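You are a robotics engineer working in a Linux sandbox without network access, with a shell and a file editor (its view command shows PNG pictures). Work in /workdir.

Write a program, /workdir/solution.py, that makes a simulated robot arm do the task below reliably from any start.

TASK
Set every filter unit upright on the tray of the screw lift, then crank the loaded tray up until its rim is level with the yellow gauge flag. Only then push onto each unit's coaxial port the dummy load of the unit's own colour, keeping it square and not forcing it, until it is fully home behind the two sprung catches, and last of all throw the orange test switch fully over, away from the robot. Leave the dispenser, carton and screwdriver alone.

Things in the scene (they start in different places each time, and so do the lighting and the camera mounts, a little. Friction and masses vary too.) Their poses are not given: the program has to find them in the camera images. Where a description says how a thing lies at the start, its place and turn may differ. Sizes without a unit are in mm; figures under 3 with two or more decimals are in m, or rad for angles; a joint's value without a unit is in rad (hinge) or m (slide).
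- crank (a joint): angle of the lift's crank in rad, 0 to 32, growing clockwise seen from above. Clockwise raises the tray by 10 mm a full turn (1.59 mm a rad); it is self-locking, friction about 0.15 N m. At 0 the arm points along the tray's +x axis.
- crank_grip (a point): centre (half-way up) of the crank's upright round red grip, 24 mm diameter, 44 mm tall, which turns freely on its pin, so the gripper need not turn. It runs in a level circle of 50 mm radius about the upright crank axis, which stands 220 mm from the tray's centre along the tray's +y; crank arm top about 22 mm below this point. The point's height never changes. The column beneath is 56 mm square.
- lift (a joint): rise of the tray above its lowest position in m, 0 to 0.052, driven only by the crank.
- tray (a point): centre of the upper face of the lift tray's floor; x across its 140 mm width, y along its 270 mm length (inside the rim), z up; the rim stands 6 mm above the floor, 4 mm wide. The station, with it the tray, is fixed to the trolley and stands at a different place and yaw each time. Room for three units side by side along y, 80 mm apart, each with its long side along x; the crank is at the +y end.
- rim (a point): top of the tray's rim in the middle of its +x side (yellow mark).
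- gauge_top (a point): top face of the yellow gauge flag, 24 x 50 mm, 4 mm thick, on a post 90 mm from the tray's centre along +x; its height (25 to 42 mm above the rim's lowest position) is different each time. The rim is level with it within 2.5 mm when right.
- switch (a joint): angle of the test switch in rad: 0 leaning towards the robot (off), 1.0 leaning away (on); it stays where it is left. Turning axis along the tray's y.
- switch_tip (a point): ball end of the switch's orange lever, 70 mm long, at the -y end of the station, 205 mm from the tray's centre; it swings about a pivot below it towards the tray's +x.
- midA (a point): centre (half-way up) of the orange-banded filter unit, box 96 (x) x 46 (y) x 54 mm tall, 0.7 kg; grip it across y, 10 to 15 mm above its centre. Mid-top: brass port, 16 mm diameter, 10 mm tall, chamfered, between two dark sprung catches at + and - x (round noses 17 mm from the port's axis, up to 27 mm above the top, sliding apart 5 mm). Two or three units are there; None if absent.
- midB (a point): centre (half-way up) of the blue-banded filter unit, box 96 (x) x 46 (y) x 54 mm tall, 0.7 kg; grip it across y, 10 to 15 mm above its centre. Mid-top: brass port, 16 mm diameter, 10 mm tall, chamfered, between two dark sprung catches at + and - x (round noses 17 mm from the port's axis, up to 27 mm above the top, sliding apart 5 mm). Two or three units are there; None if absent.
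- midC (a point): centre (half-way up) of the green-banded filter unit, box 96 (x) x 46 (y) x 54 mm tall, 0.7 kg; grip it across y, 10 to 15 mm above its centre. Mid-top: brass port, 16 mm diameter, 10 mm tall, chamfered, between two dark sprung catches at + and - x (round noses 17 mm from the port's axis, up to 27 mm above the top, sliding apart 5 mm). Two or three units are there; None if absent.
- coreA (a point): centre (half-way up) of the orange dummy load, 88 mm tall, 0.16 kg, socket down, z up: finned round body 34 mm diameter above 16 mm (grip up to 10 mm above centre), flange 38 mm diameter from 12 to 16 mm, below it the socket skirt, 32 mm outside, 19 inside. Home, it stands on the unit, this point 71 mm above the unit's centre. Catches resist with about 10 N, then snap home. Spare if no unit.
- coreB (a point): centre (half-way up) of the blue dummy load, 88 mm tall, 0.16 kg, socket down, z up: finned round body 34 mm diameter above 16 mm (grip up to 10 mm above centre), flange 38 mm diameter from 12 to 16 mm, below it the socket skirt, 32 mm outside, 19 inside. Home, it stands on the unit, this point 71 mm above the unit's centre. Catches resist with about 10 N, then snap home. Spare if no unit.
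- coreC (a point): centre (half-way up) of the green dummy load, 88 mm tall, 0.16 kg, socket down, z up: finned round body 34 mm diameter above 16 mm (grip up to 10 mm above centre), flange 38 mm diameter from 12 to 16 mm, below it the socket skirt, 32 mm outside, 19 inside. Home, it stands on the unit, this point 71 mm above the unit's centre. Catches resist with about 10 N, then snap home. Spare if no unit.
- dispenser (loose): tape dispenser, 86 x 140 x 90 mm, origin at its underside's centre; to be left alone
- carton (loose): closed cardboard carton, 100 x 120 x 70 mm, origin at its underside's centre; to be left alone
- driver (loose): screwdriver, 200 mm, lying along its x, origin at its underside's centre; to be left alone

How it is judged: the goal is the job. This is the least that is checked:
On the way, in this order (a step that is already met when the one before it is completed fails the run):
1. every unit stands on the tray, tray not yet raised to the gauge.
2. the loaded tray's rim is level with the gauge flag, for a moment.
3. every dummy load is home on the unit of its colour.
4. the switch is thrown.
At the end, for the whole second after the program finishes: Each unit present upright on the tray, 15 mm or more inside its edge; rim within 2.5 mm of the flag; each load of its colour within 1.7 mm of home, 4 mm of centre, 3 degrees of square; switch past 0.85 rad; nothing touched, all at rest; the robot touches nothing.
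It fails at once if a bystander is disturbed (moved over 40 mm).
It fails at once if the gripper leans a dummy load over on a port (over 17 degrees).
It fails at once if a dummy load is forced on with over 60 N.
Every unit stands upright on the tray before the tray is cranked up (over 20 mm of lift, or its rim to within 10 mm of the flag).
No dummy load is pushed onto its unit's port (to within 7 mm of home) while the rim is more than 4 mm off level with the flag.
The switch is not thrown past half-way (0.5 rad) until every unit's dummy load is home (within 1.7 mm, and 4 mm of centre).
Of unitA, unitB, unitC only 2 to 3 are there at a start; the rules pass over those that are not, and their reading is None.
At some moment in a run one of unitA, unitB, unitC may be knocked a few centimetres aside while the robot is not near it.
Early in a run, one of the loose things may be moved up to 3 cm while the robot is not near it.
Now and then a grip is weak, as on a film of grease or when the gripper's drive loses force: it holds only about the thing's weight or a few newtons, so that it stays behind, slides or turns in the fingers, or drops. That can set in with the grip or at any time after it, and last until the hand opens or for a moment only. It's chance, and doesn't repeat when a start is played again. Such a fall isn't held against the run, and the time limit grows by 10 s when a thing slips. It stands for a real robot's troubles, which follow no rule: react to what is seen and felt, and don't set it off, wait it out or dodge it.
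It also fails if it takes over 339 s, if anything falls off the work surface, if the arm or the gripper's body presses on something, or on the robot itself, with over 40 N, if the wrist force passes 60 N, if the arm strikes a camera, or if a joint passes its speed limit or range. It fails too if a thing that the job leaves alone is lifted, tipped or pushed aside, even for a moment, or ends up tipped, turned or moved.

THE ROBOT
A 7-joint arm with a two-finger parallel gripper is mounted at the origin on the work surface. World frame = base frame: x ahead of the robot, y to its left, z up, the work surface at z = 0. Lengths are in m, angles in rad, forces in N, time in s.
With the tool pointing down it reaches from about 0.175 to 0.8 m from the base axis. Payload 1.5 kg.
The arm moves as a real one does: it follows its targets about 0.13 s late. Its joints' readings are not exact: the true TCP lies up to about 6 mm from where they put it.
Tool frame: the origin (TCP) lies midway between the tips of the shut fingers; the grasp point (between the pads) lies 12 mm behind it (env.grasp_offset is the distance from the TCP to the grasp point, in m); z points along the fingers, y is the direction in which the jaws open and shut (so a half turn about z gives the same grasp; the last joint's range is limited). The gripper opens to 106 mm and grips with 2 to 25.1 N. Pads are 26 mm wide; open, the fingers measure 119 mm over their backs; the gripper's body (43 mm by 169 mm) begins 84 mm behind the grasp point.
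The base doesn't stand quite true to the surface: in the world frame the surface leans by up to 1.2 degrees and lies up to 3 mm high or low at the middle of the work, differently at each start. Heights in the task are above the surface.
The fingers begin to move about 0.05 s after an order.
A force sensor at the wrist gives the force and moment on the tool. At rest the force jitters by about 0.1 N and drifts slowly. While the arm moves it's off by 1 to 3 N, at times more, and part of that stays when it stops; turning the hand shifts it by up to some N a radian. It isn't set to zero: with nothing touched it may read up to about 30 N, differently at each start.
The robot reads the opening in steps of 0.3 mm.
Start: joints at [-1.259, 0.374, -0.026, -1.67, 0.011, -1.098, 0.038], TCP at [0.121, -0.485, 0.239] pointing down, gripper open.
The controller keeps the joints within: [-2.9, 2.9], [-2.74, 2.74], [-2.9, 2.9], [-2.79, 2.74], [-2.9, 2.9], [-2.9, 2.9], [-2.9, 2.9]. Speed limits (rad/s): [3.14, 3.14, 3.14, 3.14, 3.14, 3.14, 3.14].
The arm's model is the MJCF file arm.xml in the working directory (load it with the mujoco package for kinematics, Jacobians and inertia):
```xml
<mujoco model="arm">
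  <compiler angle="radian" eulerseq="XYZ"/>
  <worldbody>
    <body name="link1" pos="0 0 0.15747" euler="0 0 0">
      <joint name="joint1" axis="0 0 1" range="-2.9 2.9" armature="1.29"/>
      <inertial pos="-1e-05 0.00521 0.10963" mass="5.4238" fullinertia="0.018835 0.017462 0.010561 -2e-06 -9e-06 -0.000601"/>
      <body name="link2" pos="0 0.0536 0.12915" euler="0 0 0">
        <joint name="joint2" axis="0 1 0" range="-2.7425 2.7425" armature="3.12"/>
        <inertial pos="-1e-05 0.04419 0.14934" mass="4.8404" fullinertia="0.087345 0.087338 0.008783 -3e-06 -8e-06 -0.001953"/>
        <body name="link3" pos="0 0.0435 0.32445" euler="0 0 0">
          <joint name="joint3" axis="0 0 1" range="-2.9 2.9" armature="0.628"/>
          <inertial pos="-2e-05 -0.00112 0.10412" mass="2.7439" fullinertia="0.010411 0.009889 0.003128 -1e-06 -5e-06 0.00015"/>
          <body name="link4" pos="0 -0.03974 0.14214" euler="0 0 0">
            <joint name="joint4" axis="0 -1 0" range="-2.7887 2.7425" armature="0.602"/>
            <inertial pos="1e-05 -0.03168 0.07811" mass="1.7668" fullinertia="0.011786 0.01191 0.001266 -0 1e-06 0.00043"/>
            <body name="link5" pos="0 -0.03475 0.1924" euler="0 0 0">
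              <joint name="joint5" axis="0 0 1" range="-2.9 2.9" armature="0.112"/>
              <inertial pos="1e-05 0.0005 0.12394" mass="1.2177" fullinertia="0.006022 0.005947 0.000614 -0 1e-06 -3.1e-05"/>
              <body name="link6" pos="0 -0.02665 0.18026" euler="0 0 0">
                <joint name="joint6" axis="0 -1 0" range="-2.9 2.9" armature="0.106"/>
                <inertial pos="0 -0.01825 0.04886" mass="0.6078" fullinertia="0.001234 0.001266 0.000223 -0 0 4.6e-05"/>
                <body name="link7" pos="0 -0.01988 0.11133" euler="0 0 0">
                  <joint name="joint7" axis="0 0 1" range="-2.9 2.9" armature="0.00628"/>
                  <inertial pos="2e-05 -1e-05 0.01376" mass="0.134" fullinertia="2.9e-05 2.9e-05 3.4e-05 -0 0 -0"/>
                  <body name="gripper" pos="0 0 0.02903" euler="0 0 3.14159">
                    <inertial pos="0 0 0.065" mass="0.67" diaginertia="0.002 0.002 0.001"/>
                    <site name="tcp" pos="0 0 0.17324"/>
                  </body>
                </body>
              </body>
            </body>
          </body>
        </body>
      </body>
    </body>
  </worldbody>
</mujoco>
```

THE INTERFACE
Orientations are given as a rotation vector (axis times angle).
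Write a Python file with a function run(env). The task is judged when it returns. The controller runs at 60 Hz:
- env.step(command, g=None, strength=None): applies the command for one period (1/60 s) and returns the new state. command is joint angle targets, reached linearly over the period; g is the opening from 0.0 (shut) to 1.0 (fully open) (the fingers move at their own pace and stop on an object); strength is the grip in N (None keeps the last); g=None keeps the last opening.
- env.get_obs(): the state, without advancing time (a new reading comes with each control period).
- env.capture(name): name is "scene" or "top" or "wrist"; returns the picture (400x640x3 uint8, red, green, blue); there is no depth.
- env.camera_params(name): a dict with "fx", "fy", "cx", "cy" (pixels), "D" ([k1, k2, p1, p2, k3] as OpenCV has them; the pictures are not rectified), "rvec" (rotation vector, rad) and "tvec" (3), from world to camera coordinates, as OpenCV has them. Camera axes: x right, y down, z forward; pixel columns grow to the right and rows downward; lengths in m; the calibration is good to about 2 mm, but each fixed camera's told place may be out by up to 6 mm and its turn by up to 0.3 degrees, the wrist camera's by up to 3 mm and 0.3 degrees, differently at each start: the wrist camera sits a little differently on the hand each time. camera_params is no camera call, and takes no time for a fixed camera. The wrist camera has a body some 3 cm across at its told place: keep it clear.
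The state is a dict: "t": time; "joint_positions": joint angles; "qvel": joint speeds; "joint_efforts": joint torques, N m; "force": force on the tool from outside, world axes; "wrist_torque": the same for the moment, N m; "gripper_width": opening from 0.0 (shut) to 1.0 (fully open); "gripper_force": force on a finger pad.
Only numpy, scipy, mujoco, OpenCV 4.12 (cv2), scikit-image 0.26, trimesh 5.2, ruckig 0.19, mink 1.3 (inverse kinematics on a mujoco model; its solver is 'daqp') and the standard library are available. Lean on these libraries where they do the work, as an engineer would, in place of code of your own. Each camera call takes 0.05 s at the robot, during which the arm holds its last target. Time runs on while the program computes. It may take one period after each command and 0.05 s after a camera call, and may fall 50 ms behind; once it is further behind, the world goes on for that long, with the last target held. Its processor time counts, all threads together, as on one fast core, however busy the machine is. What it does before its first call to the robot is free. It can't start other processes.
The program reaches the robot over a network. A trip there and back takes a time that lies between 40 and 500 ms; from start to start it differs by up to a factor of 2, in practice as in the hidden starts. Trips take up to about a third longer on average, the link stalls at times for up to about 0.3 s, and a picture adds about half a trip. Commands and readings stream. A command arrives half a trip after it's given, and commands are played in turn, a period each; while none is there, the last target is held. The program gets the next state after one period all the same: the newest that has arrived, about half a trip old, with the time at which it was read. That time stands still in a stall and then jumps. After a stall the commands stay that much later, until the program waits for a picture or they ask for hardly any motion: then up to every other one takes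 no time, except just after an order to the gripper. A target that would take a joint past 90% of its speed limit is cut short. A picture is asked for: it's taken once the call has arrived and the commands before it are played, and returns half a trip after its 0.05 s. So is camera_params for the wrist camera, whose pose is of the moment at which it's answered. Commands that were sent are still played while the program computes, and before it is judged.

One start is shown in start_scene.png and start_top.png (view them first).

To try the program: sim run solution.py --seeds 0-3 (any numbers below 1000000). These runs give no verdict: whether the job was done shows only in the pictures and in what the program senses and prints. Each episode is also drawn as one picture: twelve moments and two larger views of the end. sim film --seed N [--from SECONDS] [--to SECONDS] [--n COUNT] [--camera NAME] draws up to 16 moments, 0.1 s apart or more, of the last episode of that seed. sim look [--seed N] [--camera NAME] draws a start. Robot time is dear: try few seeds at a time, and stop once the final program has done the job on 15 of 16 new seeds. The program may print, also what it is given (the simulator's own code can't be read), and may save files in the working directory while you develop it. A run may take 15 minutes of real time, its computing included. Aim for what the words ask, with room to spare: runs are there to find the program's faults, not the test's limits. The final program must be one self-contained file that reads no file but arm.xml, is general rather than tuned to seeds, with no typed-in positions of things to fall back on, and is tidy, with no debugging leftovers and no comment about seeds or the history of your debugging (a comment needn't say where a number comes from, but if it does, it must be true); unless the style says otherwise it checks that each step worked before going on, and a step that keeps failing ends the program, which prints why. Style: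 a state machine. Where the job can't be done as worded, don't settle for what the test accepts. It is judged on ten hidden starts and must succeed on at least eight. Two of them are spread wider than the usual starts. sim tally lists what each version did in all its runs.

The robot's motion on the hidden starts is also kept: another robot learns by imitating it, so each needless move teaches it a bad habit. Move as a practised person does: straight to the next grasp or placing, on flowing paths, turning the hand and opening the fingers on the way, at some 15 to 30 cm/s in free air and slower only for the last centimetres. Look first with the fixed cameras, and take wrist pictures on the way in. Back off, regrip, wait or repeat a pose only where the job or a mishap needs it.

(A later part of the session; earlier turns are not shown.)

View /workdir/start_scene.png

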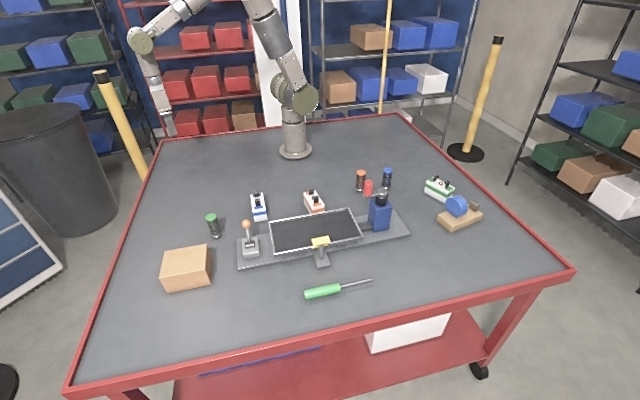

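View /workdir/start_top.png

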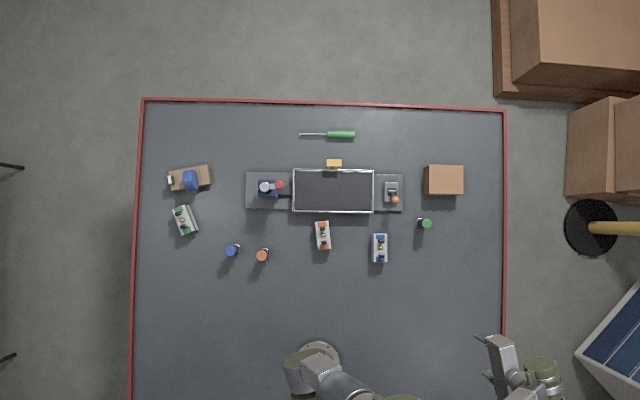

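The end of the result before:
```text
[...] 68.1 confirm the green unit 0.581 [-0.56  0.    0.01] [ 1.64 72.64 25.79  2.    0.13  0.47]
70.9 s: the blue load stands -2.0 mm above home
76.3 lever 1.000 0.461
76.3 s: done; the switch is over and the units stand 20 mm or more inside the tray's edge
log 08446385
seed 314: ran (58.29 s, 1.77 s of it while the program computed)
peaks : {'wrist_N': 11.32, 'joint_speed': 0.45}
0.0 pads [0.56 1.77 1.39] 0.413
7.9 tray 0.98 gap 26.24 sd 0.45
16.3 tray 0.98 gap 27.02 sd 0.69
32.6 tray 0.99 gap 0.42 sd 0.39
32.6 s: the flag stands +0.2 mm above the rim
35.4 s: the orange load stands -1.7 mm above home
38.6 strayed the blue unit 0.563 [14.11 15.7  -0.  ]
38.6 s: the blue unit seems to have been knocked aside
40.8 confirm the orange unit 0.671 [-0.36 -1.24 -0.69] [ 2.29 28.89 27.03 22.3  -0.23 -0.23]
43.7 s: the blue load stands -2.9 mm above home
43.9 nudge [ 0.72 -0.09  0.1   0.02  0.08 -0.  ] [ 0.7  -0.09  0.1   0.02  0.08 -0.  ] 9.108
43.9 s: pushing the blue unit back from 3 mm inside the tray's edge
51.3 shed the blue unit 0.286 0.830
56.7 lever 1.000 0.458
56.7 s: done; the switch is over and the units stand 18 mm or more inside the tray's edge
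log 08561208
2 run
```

```bash
cd /workdir && md5sum solution.py; sim run solution.py --seeds 400-405 | grep -v -E "drawn|printed" | sed 's/(forces smoothed.*limit)//'
```

```text
9ae5ed7460abade89cefb75acd05e75d  solution.py
seed 400: ran (52.49 s, 1.41 s of it while the program computed)
  peaks : {'wrist_N': 11.92, 'joint_speed': 0.56}
     33.4 s: the flag stands +0.4 mm above the rim
     36.0 s: the green load stands -1.2 mm above home
     45.4 s: the blue load stands -1.6 mm above home
     51.0 s: done; the switch is over and the units stand 21 mm or more inside the tray's edge
seed 401: ran (51.85 s, 1.63 s of it while the program computed)
  peaks : {'wrist_N': 14.57, 'joint_speed': 0.52}
     33.0 s: the flag stands +0.0 mm above the rim
     35.6 s: the orange load stands -1.6 mm above home
     44.8 s: the green load stands -1.3 mm above home
     50.3 s: done; the switch is over and the units stand 20 mm or more inside the tray's edge
seed 402: ran (52.55 s, 1.48 s of it while the program computed)
  peaks : {'wrist_N': 12.77, 'joint_speed': 0.5}
     34.2 s: the flag stands -0.0 mm above the rim
     36.9 s: the orange load stands -1.4 mm above home
     45.3 s: the blue load stands -1.0 mm above home
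     51.0 s: done; the switch is over and the units stand 19 mm or more inside the tray's edge
seed 403: ran (71.03 s, 1.97 s of it while the program computed)
  peaks : {'wrist_N': 35.99, 'joint_speed': 0.52}
     15.9 s: putting the blue unit aside
     51.4 s: the flag stands +0.0 mm above the rim
     54.5 s: the blue load stands -1.2 mm above home
     63.3 s: the orange load stands -1.9 mm above home
     69.4 s: done; the switch is over and the units stand 18 mm or more inside the tray's edge
seed 404: ran (50.92 s, 1.52 s of it while the program computed)
  peaks : {'wrist_N': 12.97, 'joint_speed': 0.44}
     32.0 s: the flag stands -0.2 mm above the rim
     34.8 s: the blue load stands -1.4 mm above home
     43.5 s: the green load stands -1.1 mm above home
     49.3 s: done; the switch is over and the units stand 19 mm or more inside the tray's edge
seed 405: ran (78.68 s, 2.82 s of it while the program computed)
  peaks : {'wrist_N': 12.23, 'joint_speed': 0.53}
     38.0 s: the flag stands -0.2 mm above the rim
     40.7 s: the orange load stands -1.3 mm above home
     50.4 s: the green load stands -2.4 mm above home
     60.5 s: the blue load stands -1.6 mm above home
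     62.3 s: the green unit seems to have been knocked aside
     64.4 s: pushing the green unit back from 11 mm inside the tray's edge
     77.1 s: done; the switch is over and the units stand 20 mm or more inside the tray's edge
6 run
```

```bash
cd /workdir && sim film --seed 403 --from 13.2 --to 17 --n 12 --camera wrist | tail -1 | cut -d' ' -f2 | xargs -I{} cp {} pics/a.png; sim run solution.py --seeds 406-410 | grep -v -E "drawn|printed" | sed 's/(forces smoothed.*limit)//'
```

View /workdir/pics/a.png

```text
seed 406: ran (69.8 s, 2.19 s of it while the program computed)
  peaks : {'wrist_N': 12.72, 'joint_speed': 0.45}
      6.7 s: looking for the green unit
     24.3 s: the green unit seems to have been knocked aside
     49.1 s: the flag stands -0.1 mm above the rim
     52.0 s: the orange load stands -1.9 mm above home
     62.3 s: the green load stands -1.9 mm above home
     68.2 s: done; the switch is over and the units stand 20 mm or more inside the tray's edge
seed 407: ran (54.13 s, 1.51 s of it while the program computed)
  peaks : {'wrist_N': 12.58, 'joint_speed': 0.57}
     35.4 s: the flag stands +0.0 mm above the rim
     38.1 s: the orange load stands -1.5 mm above home
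     46.6 s: the blue load stands -1.8 mm above home
     52.5 s: done; the switch is over and the units stand 20 mm or more inside the tray's edge
seed 408: ran (64.51 s, 2.05 s of it while the program computed)
  peaks : {'wrist_N': 12.28, 'joint_speed': 0.47}
     35.0 s: the flag stands +0.2 mm above the rim
     37.9 s: the orange load stands -2.9 mm above home
     42.2 s: the orange unit seems to have been knocked aside
     48.8 s: the green load stands -1.3 mm above home
     50.5 s: pushing the orange unit back from 12 mm inside the tray's edge
     63.0 s: done; the switch is over and the units stand 20 mm or more inside the tray's edge
seed 409: ran (51.66 s, 1.57 s of it while the program computed)
  peaks : {'wrist_N': 11.95, 'joint_speed': 0.33}
     31.7 s: the flag stands -0.2 mm above the rim
     34.5 s: the blue load stands -2.5 mm above home
     44.3 s: the orange load stands -1.8 mm above home
     50.1 s: done; the switch is over and the units stand 20 mm or more inside the tray's edge
seed 410: ran (85.78 s, 3.79 s of it while the program computed)
  peaks : {'wrist_N': 15.23, 'joint_speed': 0.47}
     44.0 s: the blue unit seems to have been knocked aside
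     47.4 s: the flag stands +0.1 mm above the rim
     50.0 s: the orange load stands -0.7 mm above home
     52.4 s: looking for the blue unit
     69.7 s: the blue load stands +0.5 mm above home
     78.6 s: the green load stands -1.3 mm above home
     84.2 s: done; the switch is over and the units stand 16 mm or more inside the tray's edge
5 run
```

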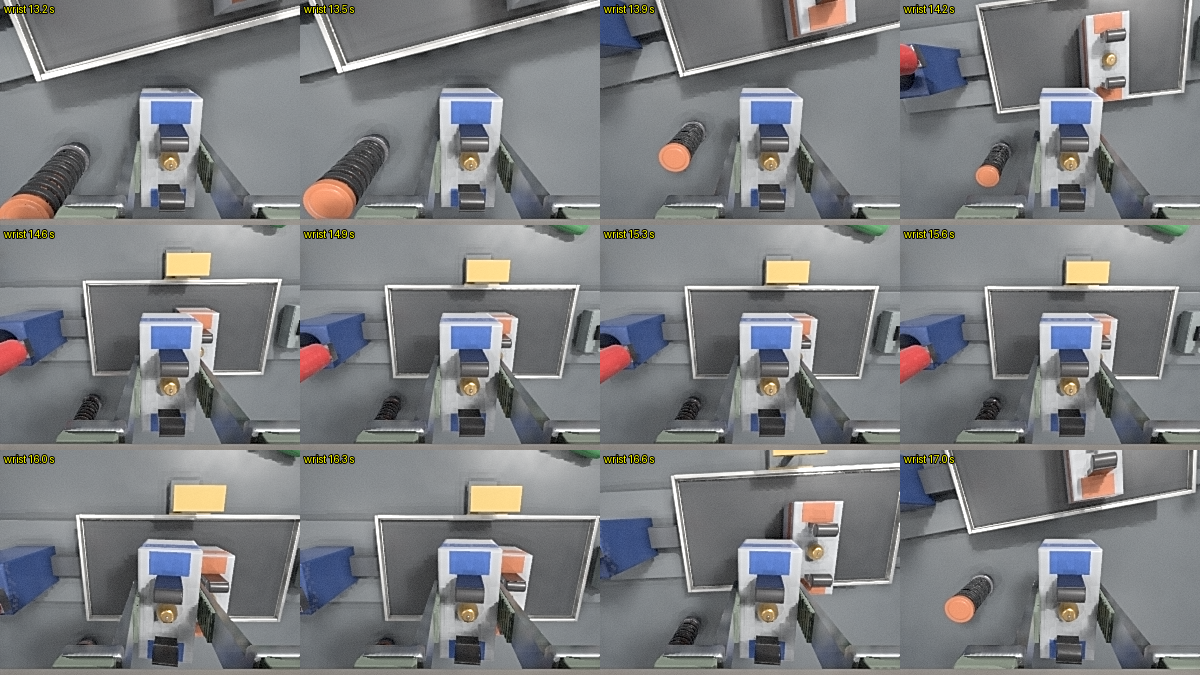

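```bash
cd /workdir && sim run solution.py --seeds 411-415 | grep -v -E "drawn|printed" | sed 's/(forces smoothed.*limit)//'; sim tally | tail -5; md5sum solution.py; python - <<'EOF'
import cv2,glob,os,numpy as np
T=[]
for s in range(400,416):
    f=max(glob.glob('pics/film_*_%d.png'%s),key=os.path.getmtime);im=cv2.imread(f)
    a=cv2.resize(im[450:675,900:1200][55:185,30:270],(480,260),interpolation=cv2.INTER_CUBIC)
    b=cv2.resize(im[675:1125,600:1200][130:290,110:490],(480,202),interpolation=cv2.INTER_CUBIC)
    t=np.vstack([a,b]);cv2.putText(t,str(s),(4,20),0,.7,(0,255,255),2);T.append(t)
cv2.imwrite('pics/a.png',np.vstack([np.hstack(T[i:i+4]) for i in range(0,16,4)]))
EOF
```

View /workdir/pics/a.png

```text
seed 411: ran (71.73 s, 2.98 s of it while the program computed)
  peaks : {'wrist_N': 13.06, 'joint_speed': 0.39}
     18.1 s: the blue unit seems to have been knocked aside
     18.1 s: the green unit seems to have been knocked aside
     25.7 s: looking for the green unit
     52.1 s: the flag stands +0.2 mm above the rim
     54.9 s: the green load stands -2.2 mm above home
     64.6 s: the blue load stands -1.0 mm above home
     70.2 s: done; the switch is over and the units stand 21 mm or more inside the tray's edge
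seed 412: ran (80.92 s, 2.26 s of it while the program computed)
  peaks : {'wrist_N': 12.5, 'joint_speed': 0.51}
     51.3 s: the flag stands -0.1 mm above the rim
     54.2 s: the blue load stands -3.0 mm above home
     63.2 s: the orange load stands -3.9 mm above home
     73.6 s: the green load stands -3.3 mm above home
     79.3 s: done; the switch is over and the units stand 20 mm or more inside the tray's edge
seed 413: ran (57.56 s, 2.66 s of it while the program computed)
  peaks : {'wrist_N': 11.76, 'joint_speed': 0.22}
     13.8 s: looking for the orange unit
     39.9 s: the flag stands +0.2 mm above the rim
     42.5 s: the orange load stands -1.4 mm above home
     50.8 s: the blue load stands -2.3 mm above home
     56.1 s: done; the switch is over and the units stand 20 mm or more inside the tray's edge
seed 414: ran (74.03 s, 1.76 s of it while the program computed)
  peaks : {'wrist_N': 14.44, 'joint_speed': 0.45}
     40.9 s: the orange unit seems to have been knocked aside
     43.5 s: the flag stands +0.1 mm above the rim
     46.2 s: the orange load stands -1.1 mm above home
     56.5 s: the blue load stands -0.3 mm above home
     66.6 s: the green load stands -1.0 mm above home
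     72.4 s: done; the switch is over and the units stand 19 mm or more inside the tray's edge
seed 415: ran (59.34 s, 1.77 s of it while the program computed)
  peaks : {'wrist_N': 11.18, 'joint_speed': 0.57}
     29.9 s: the green unit seems to have been knocked aside
     33.5 s: the flag stands +0.2 mm above the rim
     36.2 s: the green load stands -1.7 mm above home
     36.4 s: pushing the green unit back from 1 mm inside the tray's edge
     51.9 s: the blue load stands -1.0 mm above home
     57.8 s: done; the switch is over and the units stand 21 mm or more inside the tray's edge
5 run
version 16, dev/fault.py: 2 runs, on seeds 1,3; peak wrist force 14 N, highest fall 122 mm, largest shift of a thing to be left alone 0 mm
version 17, dev/fault.py: 1 runs, on seeds 1; peak wrist force 18 N, highest fall 0 mm, largest shift of a thing to be left alone 0 mm
version 18, solution.py: 16 runs, on seeds 300-315; peak wrist force 61 N, highest fall 1 mm, largest shift of a thing to be left alone 0 mm
version 19, dev/try.py: 2 runs, on seeds 312,314; peak wrist force 15 N, highest fall 1 mm, largest shift of a thing to be left alone 0 mm
version 20, solution.py as it stands: 16 runs, on seeds 400-415; peak wrist force 36 N, highest fall 1 mm, largest shift of a thing to be left alone 0 mm
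9ae5ed7460abade89cefb75acd05e75d  solution.py
```

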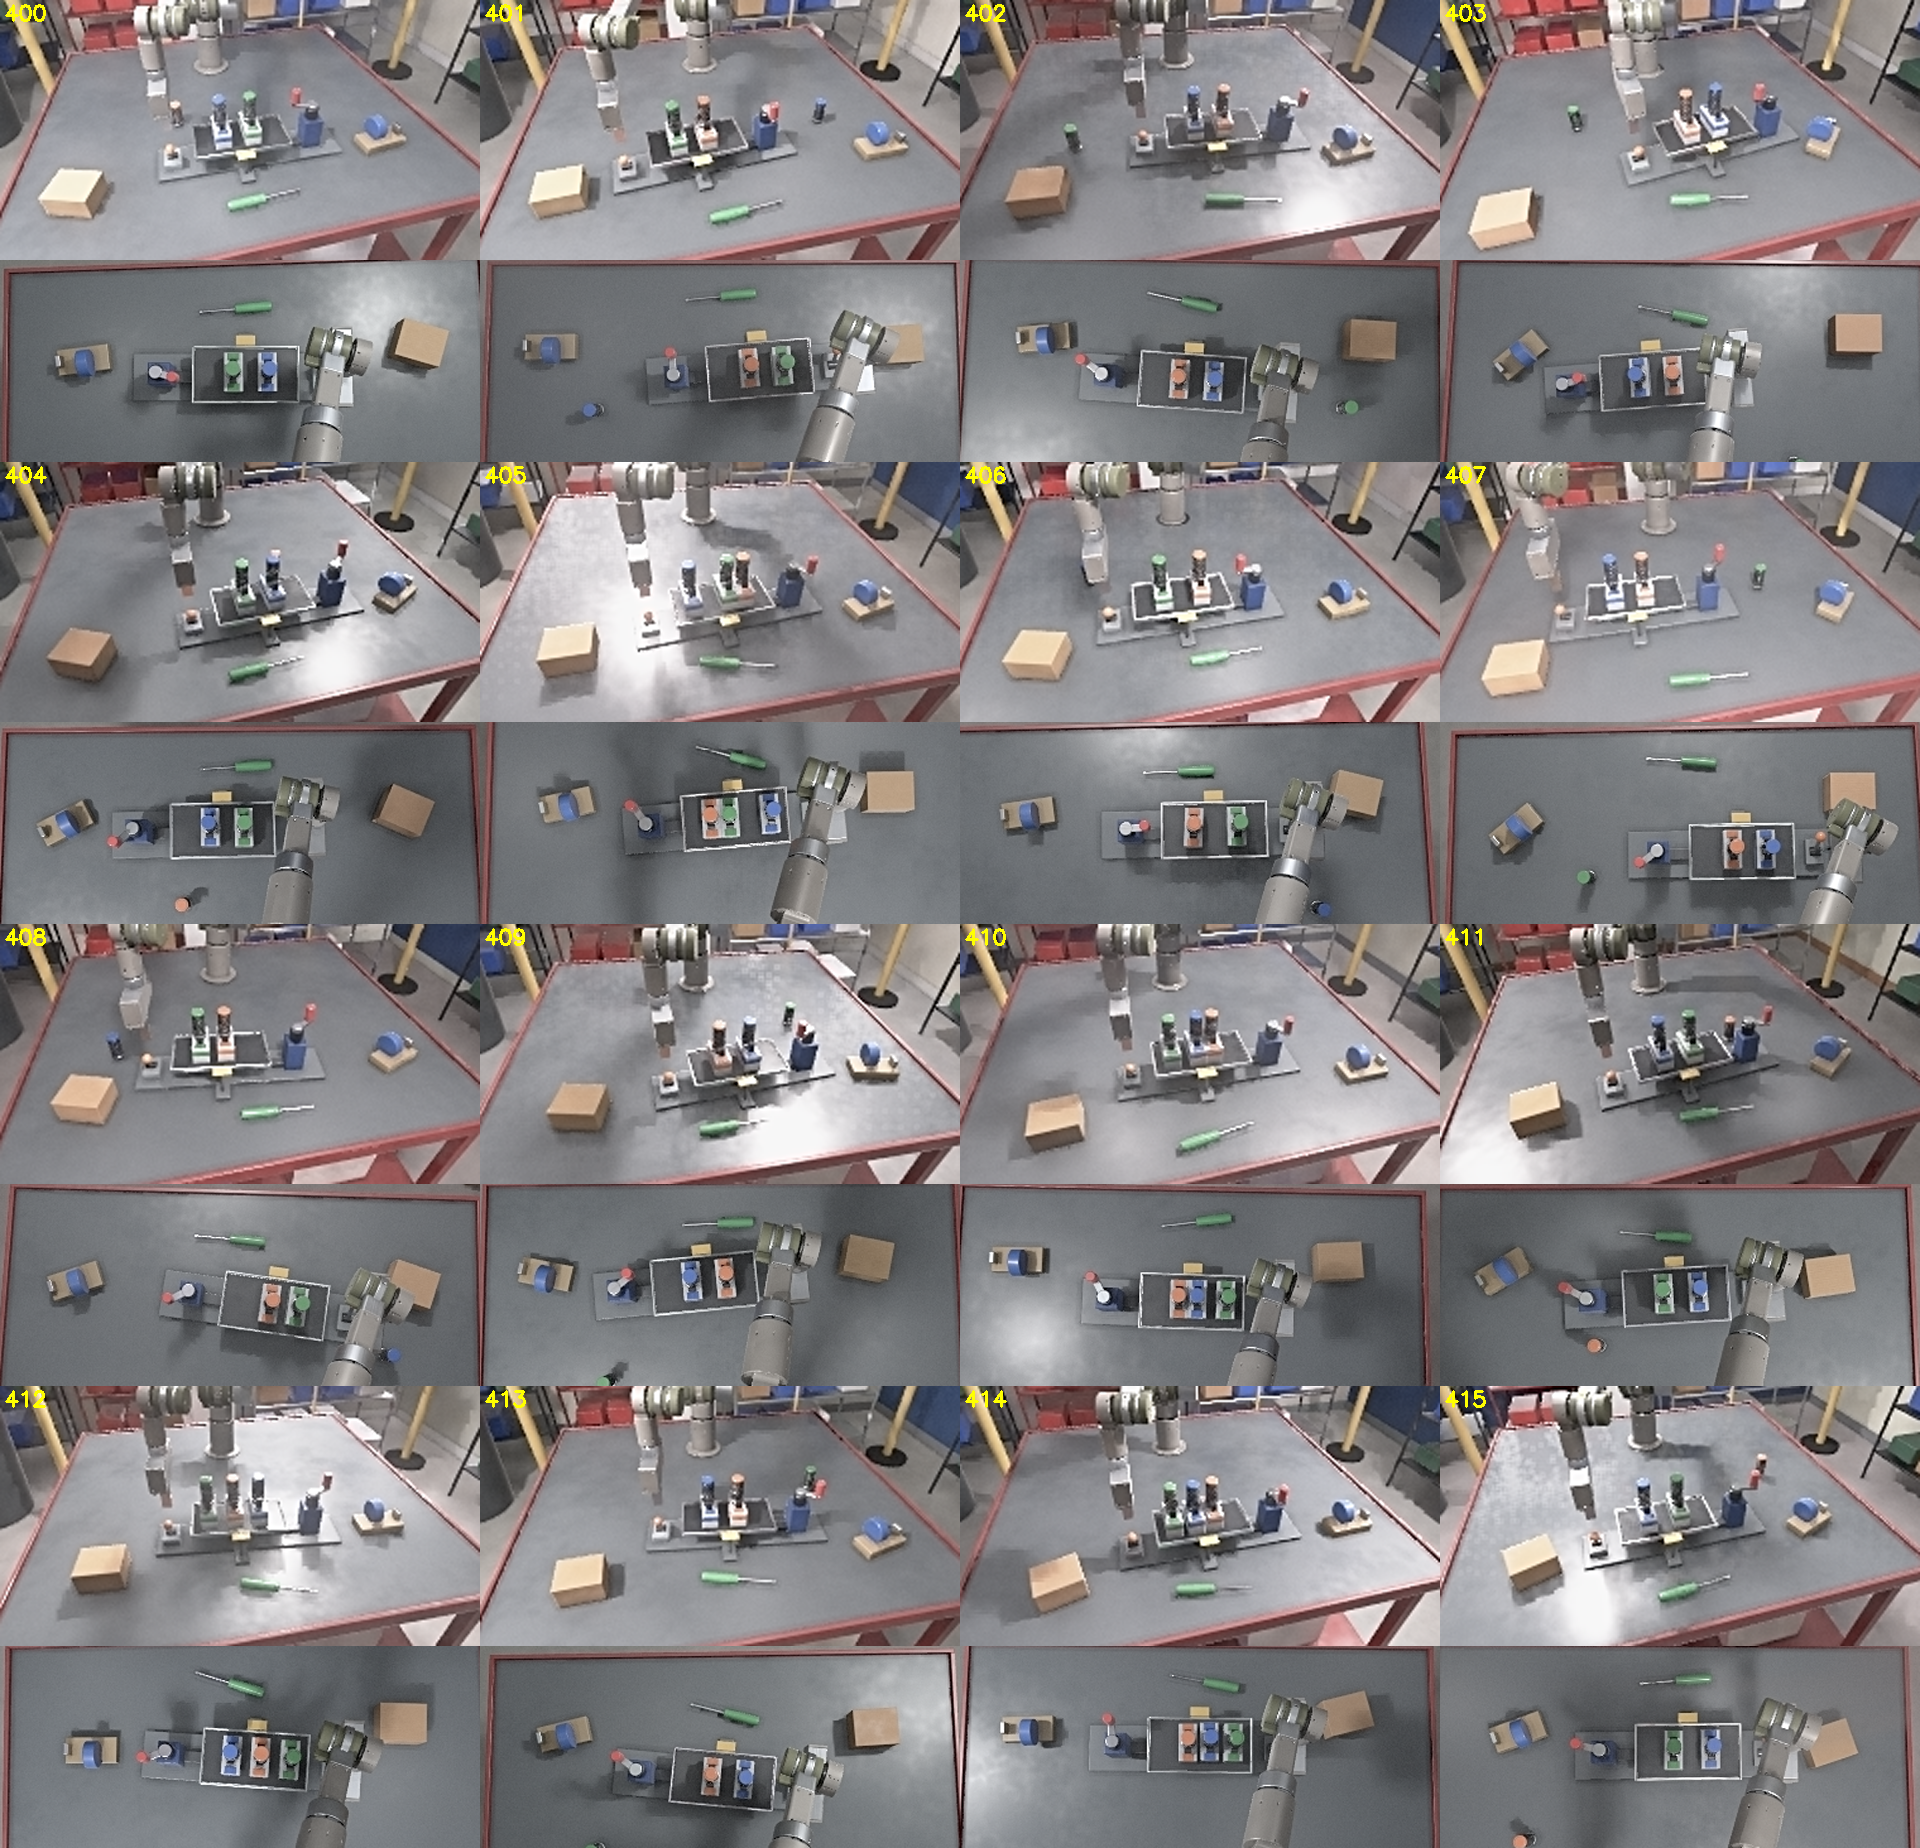

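```bash
cd /workdir && grep -n -i -E "seed|debug|pickle|open\(|note\(" solution.py; grep -n "^import\|^from\|from_xml" solution.py; wc -l solution.py
```

```text
1039:        self.arm.release(min(6 * MM, self.room_to_open()), meanwhile=self.track_from_above)
1041:    def room_to_open(self):
6:from collections import namedtuple
7:from itertools import product
9:import cv2
10:import mink
11:import mujoco
12:import numpy as np
13:import ruckig
14:from scipy.spatial.transform import Rotation
790:        model = mujoco.MjModel.from_xml_path("arm.xml")
1710 solution.py
```

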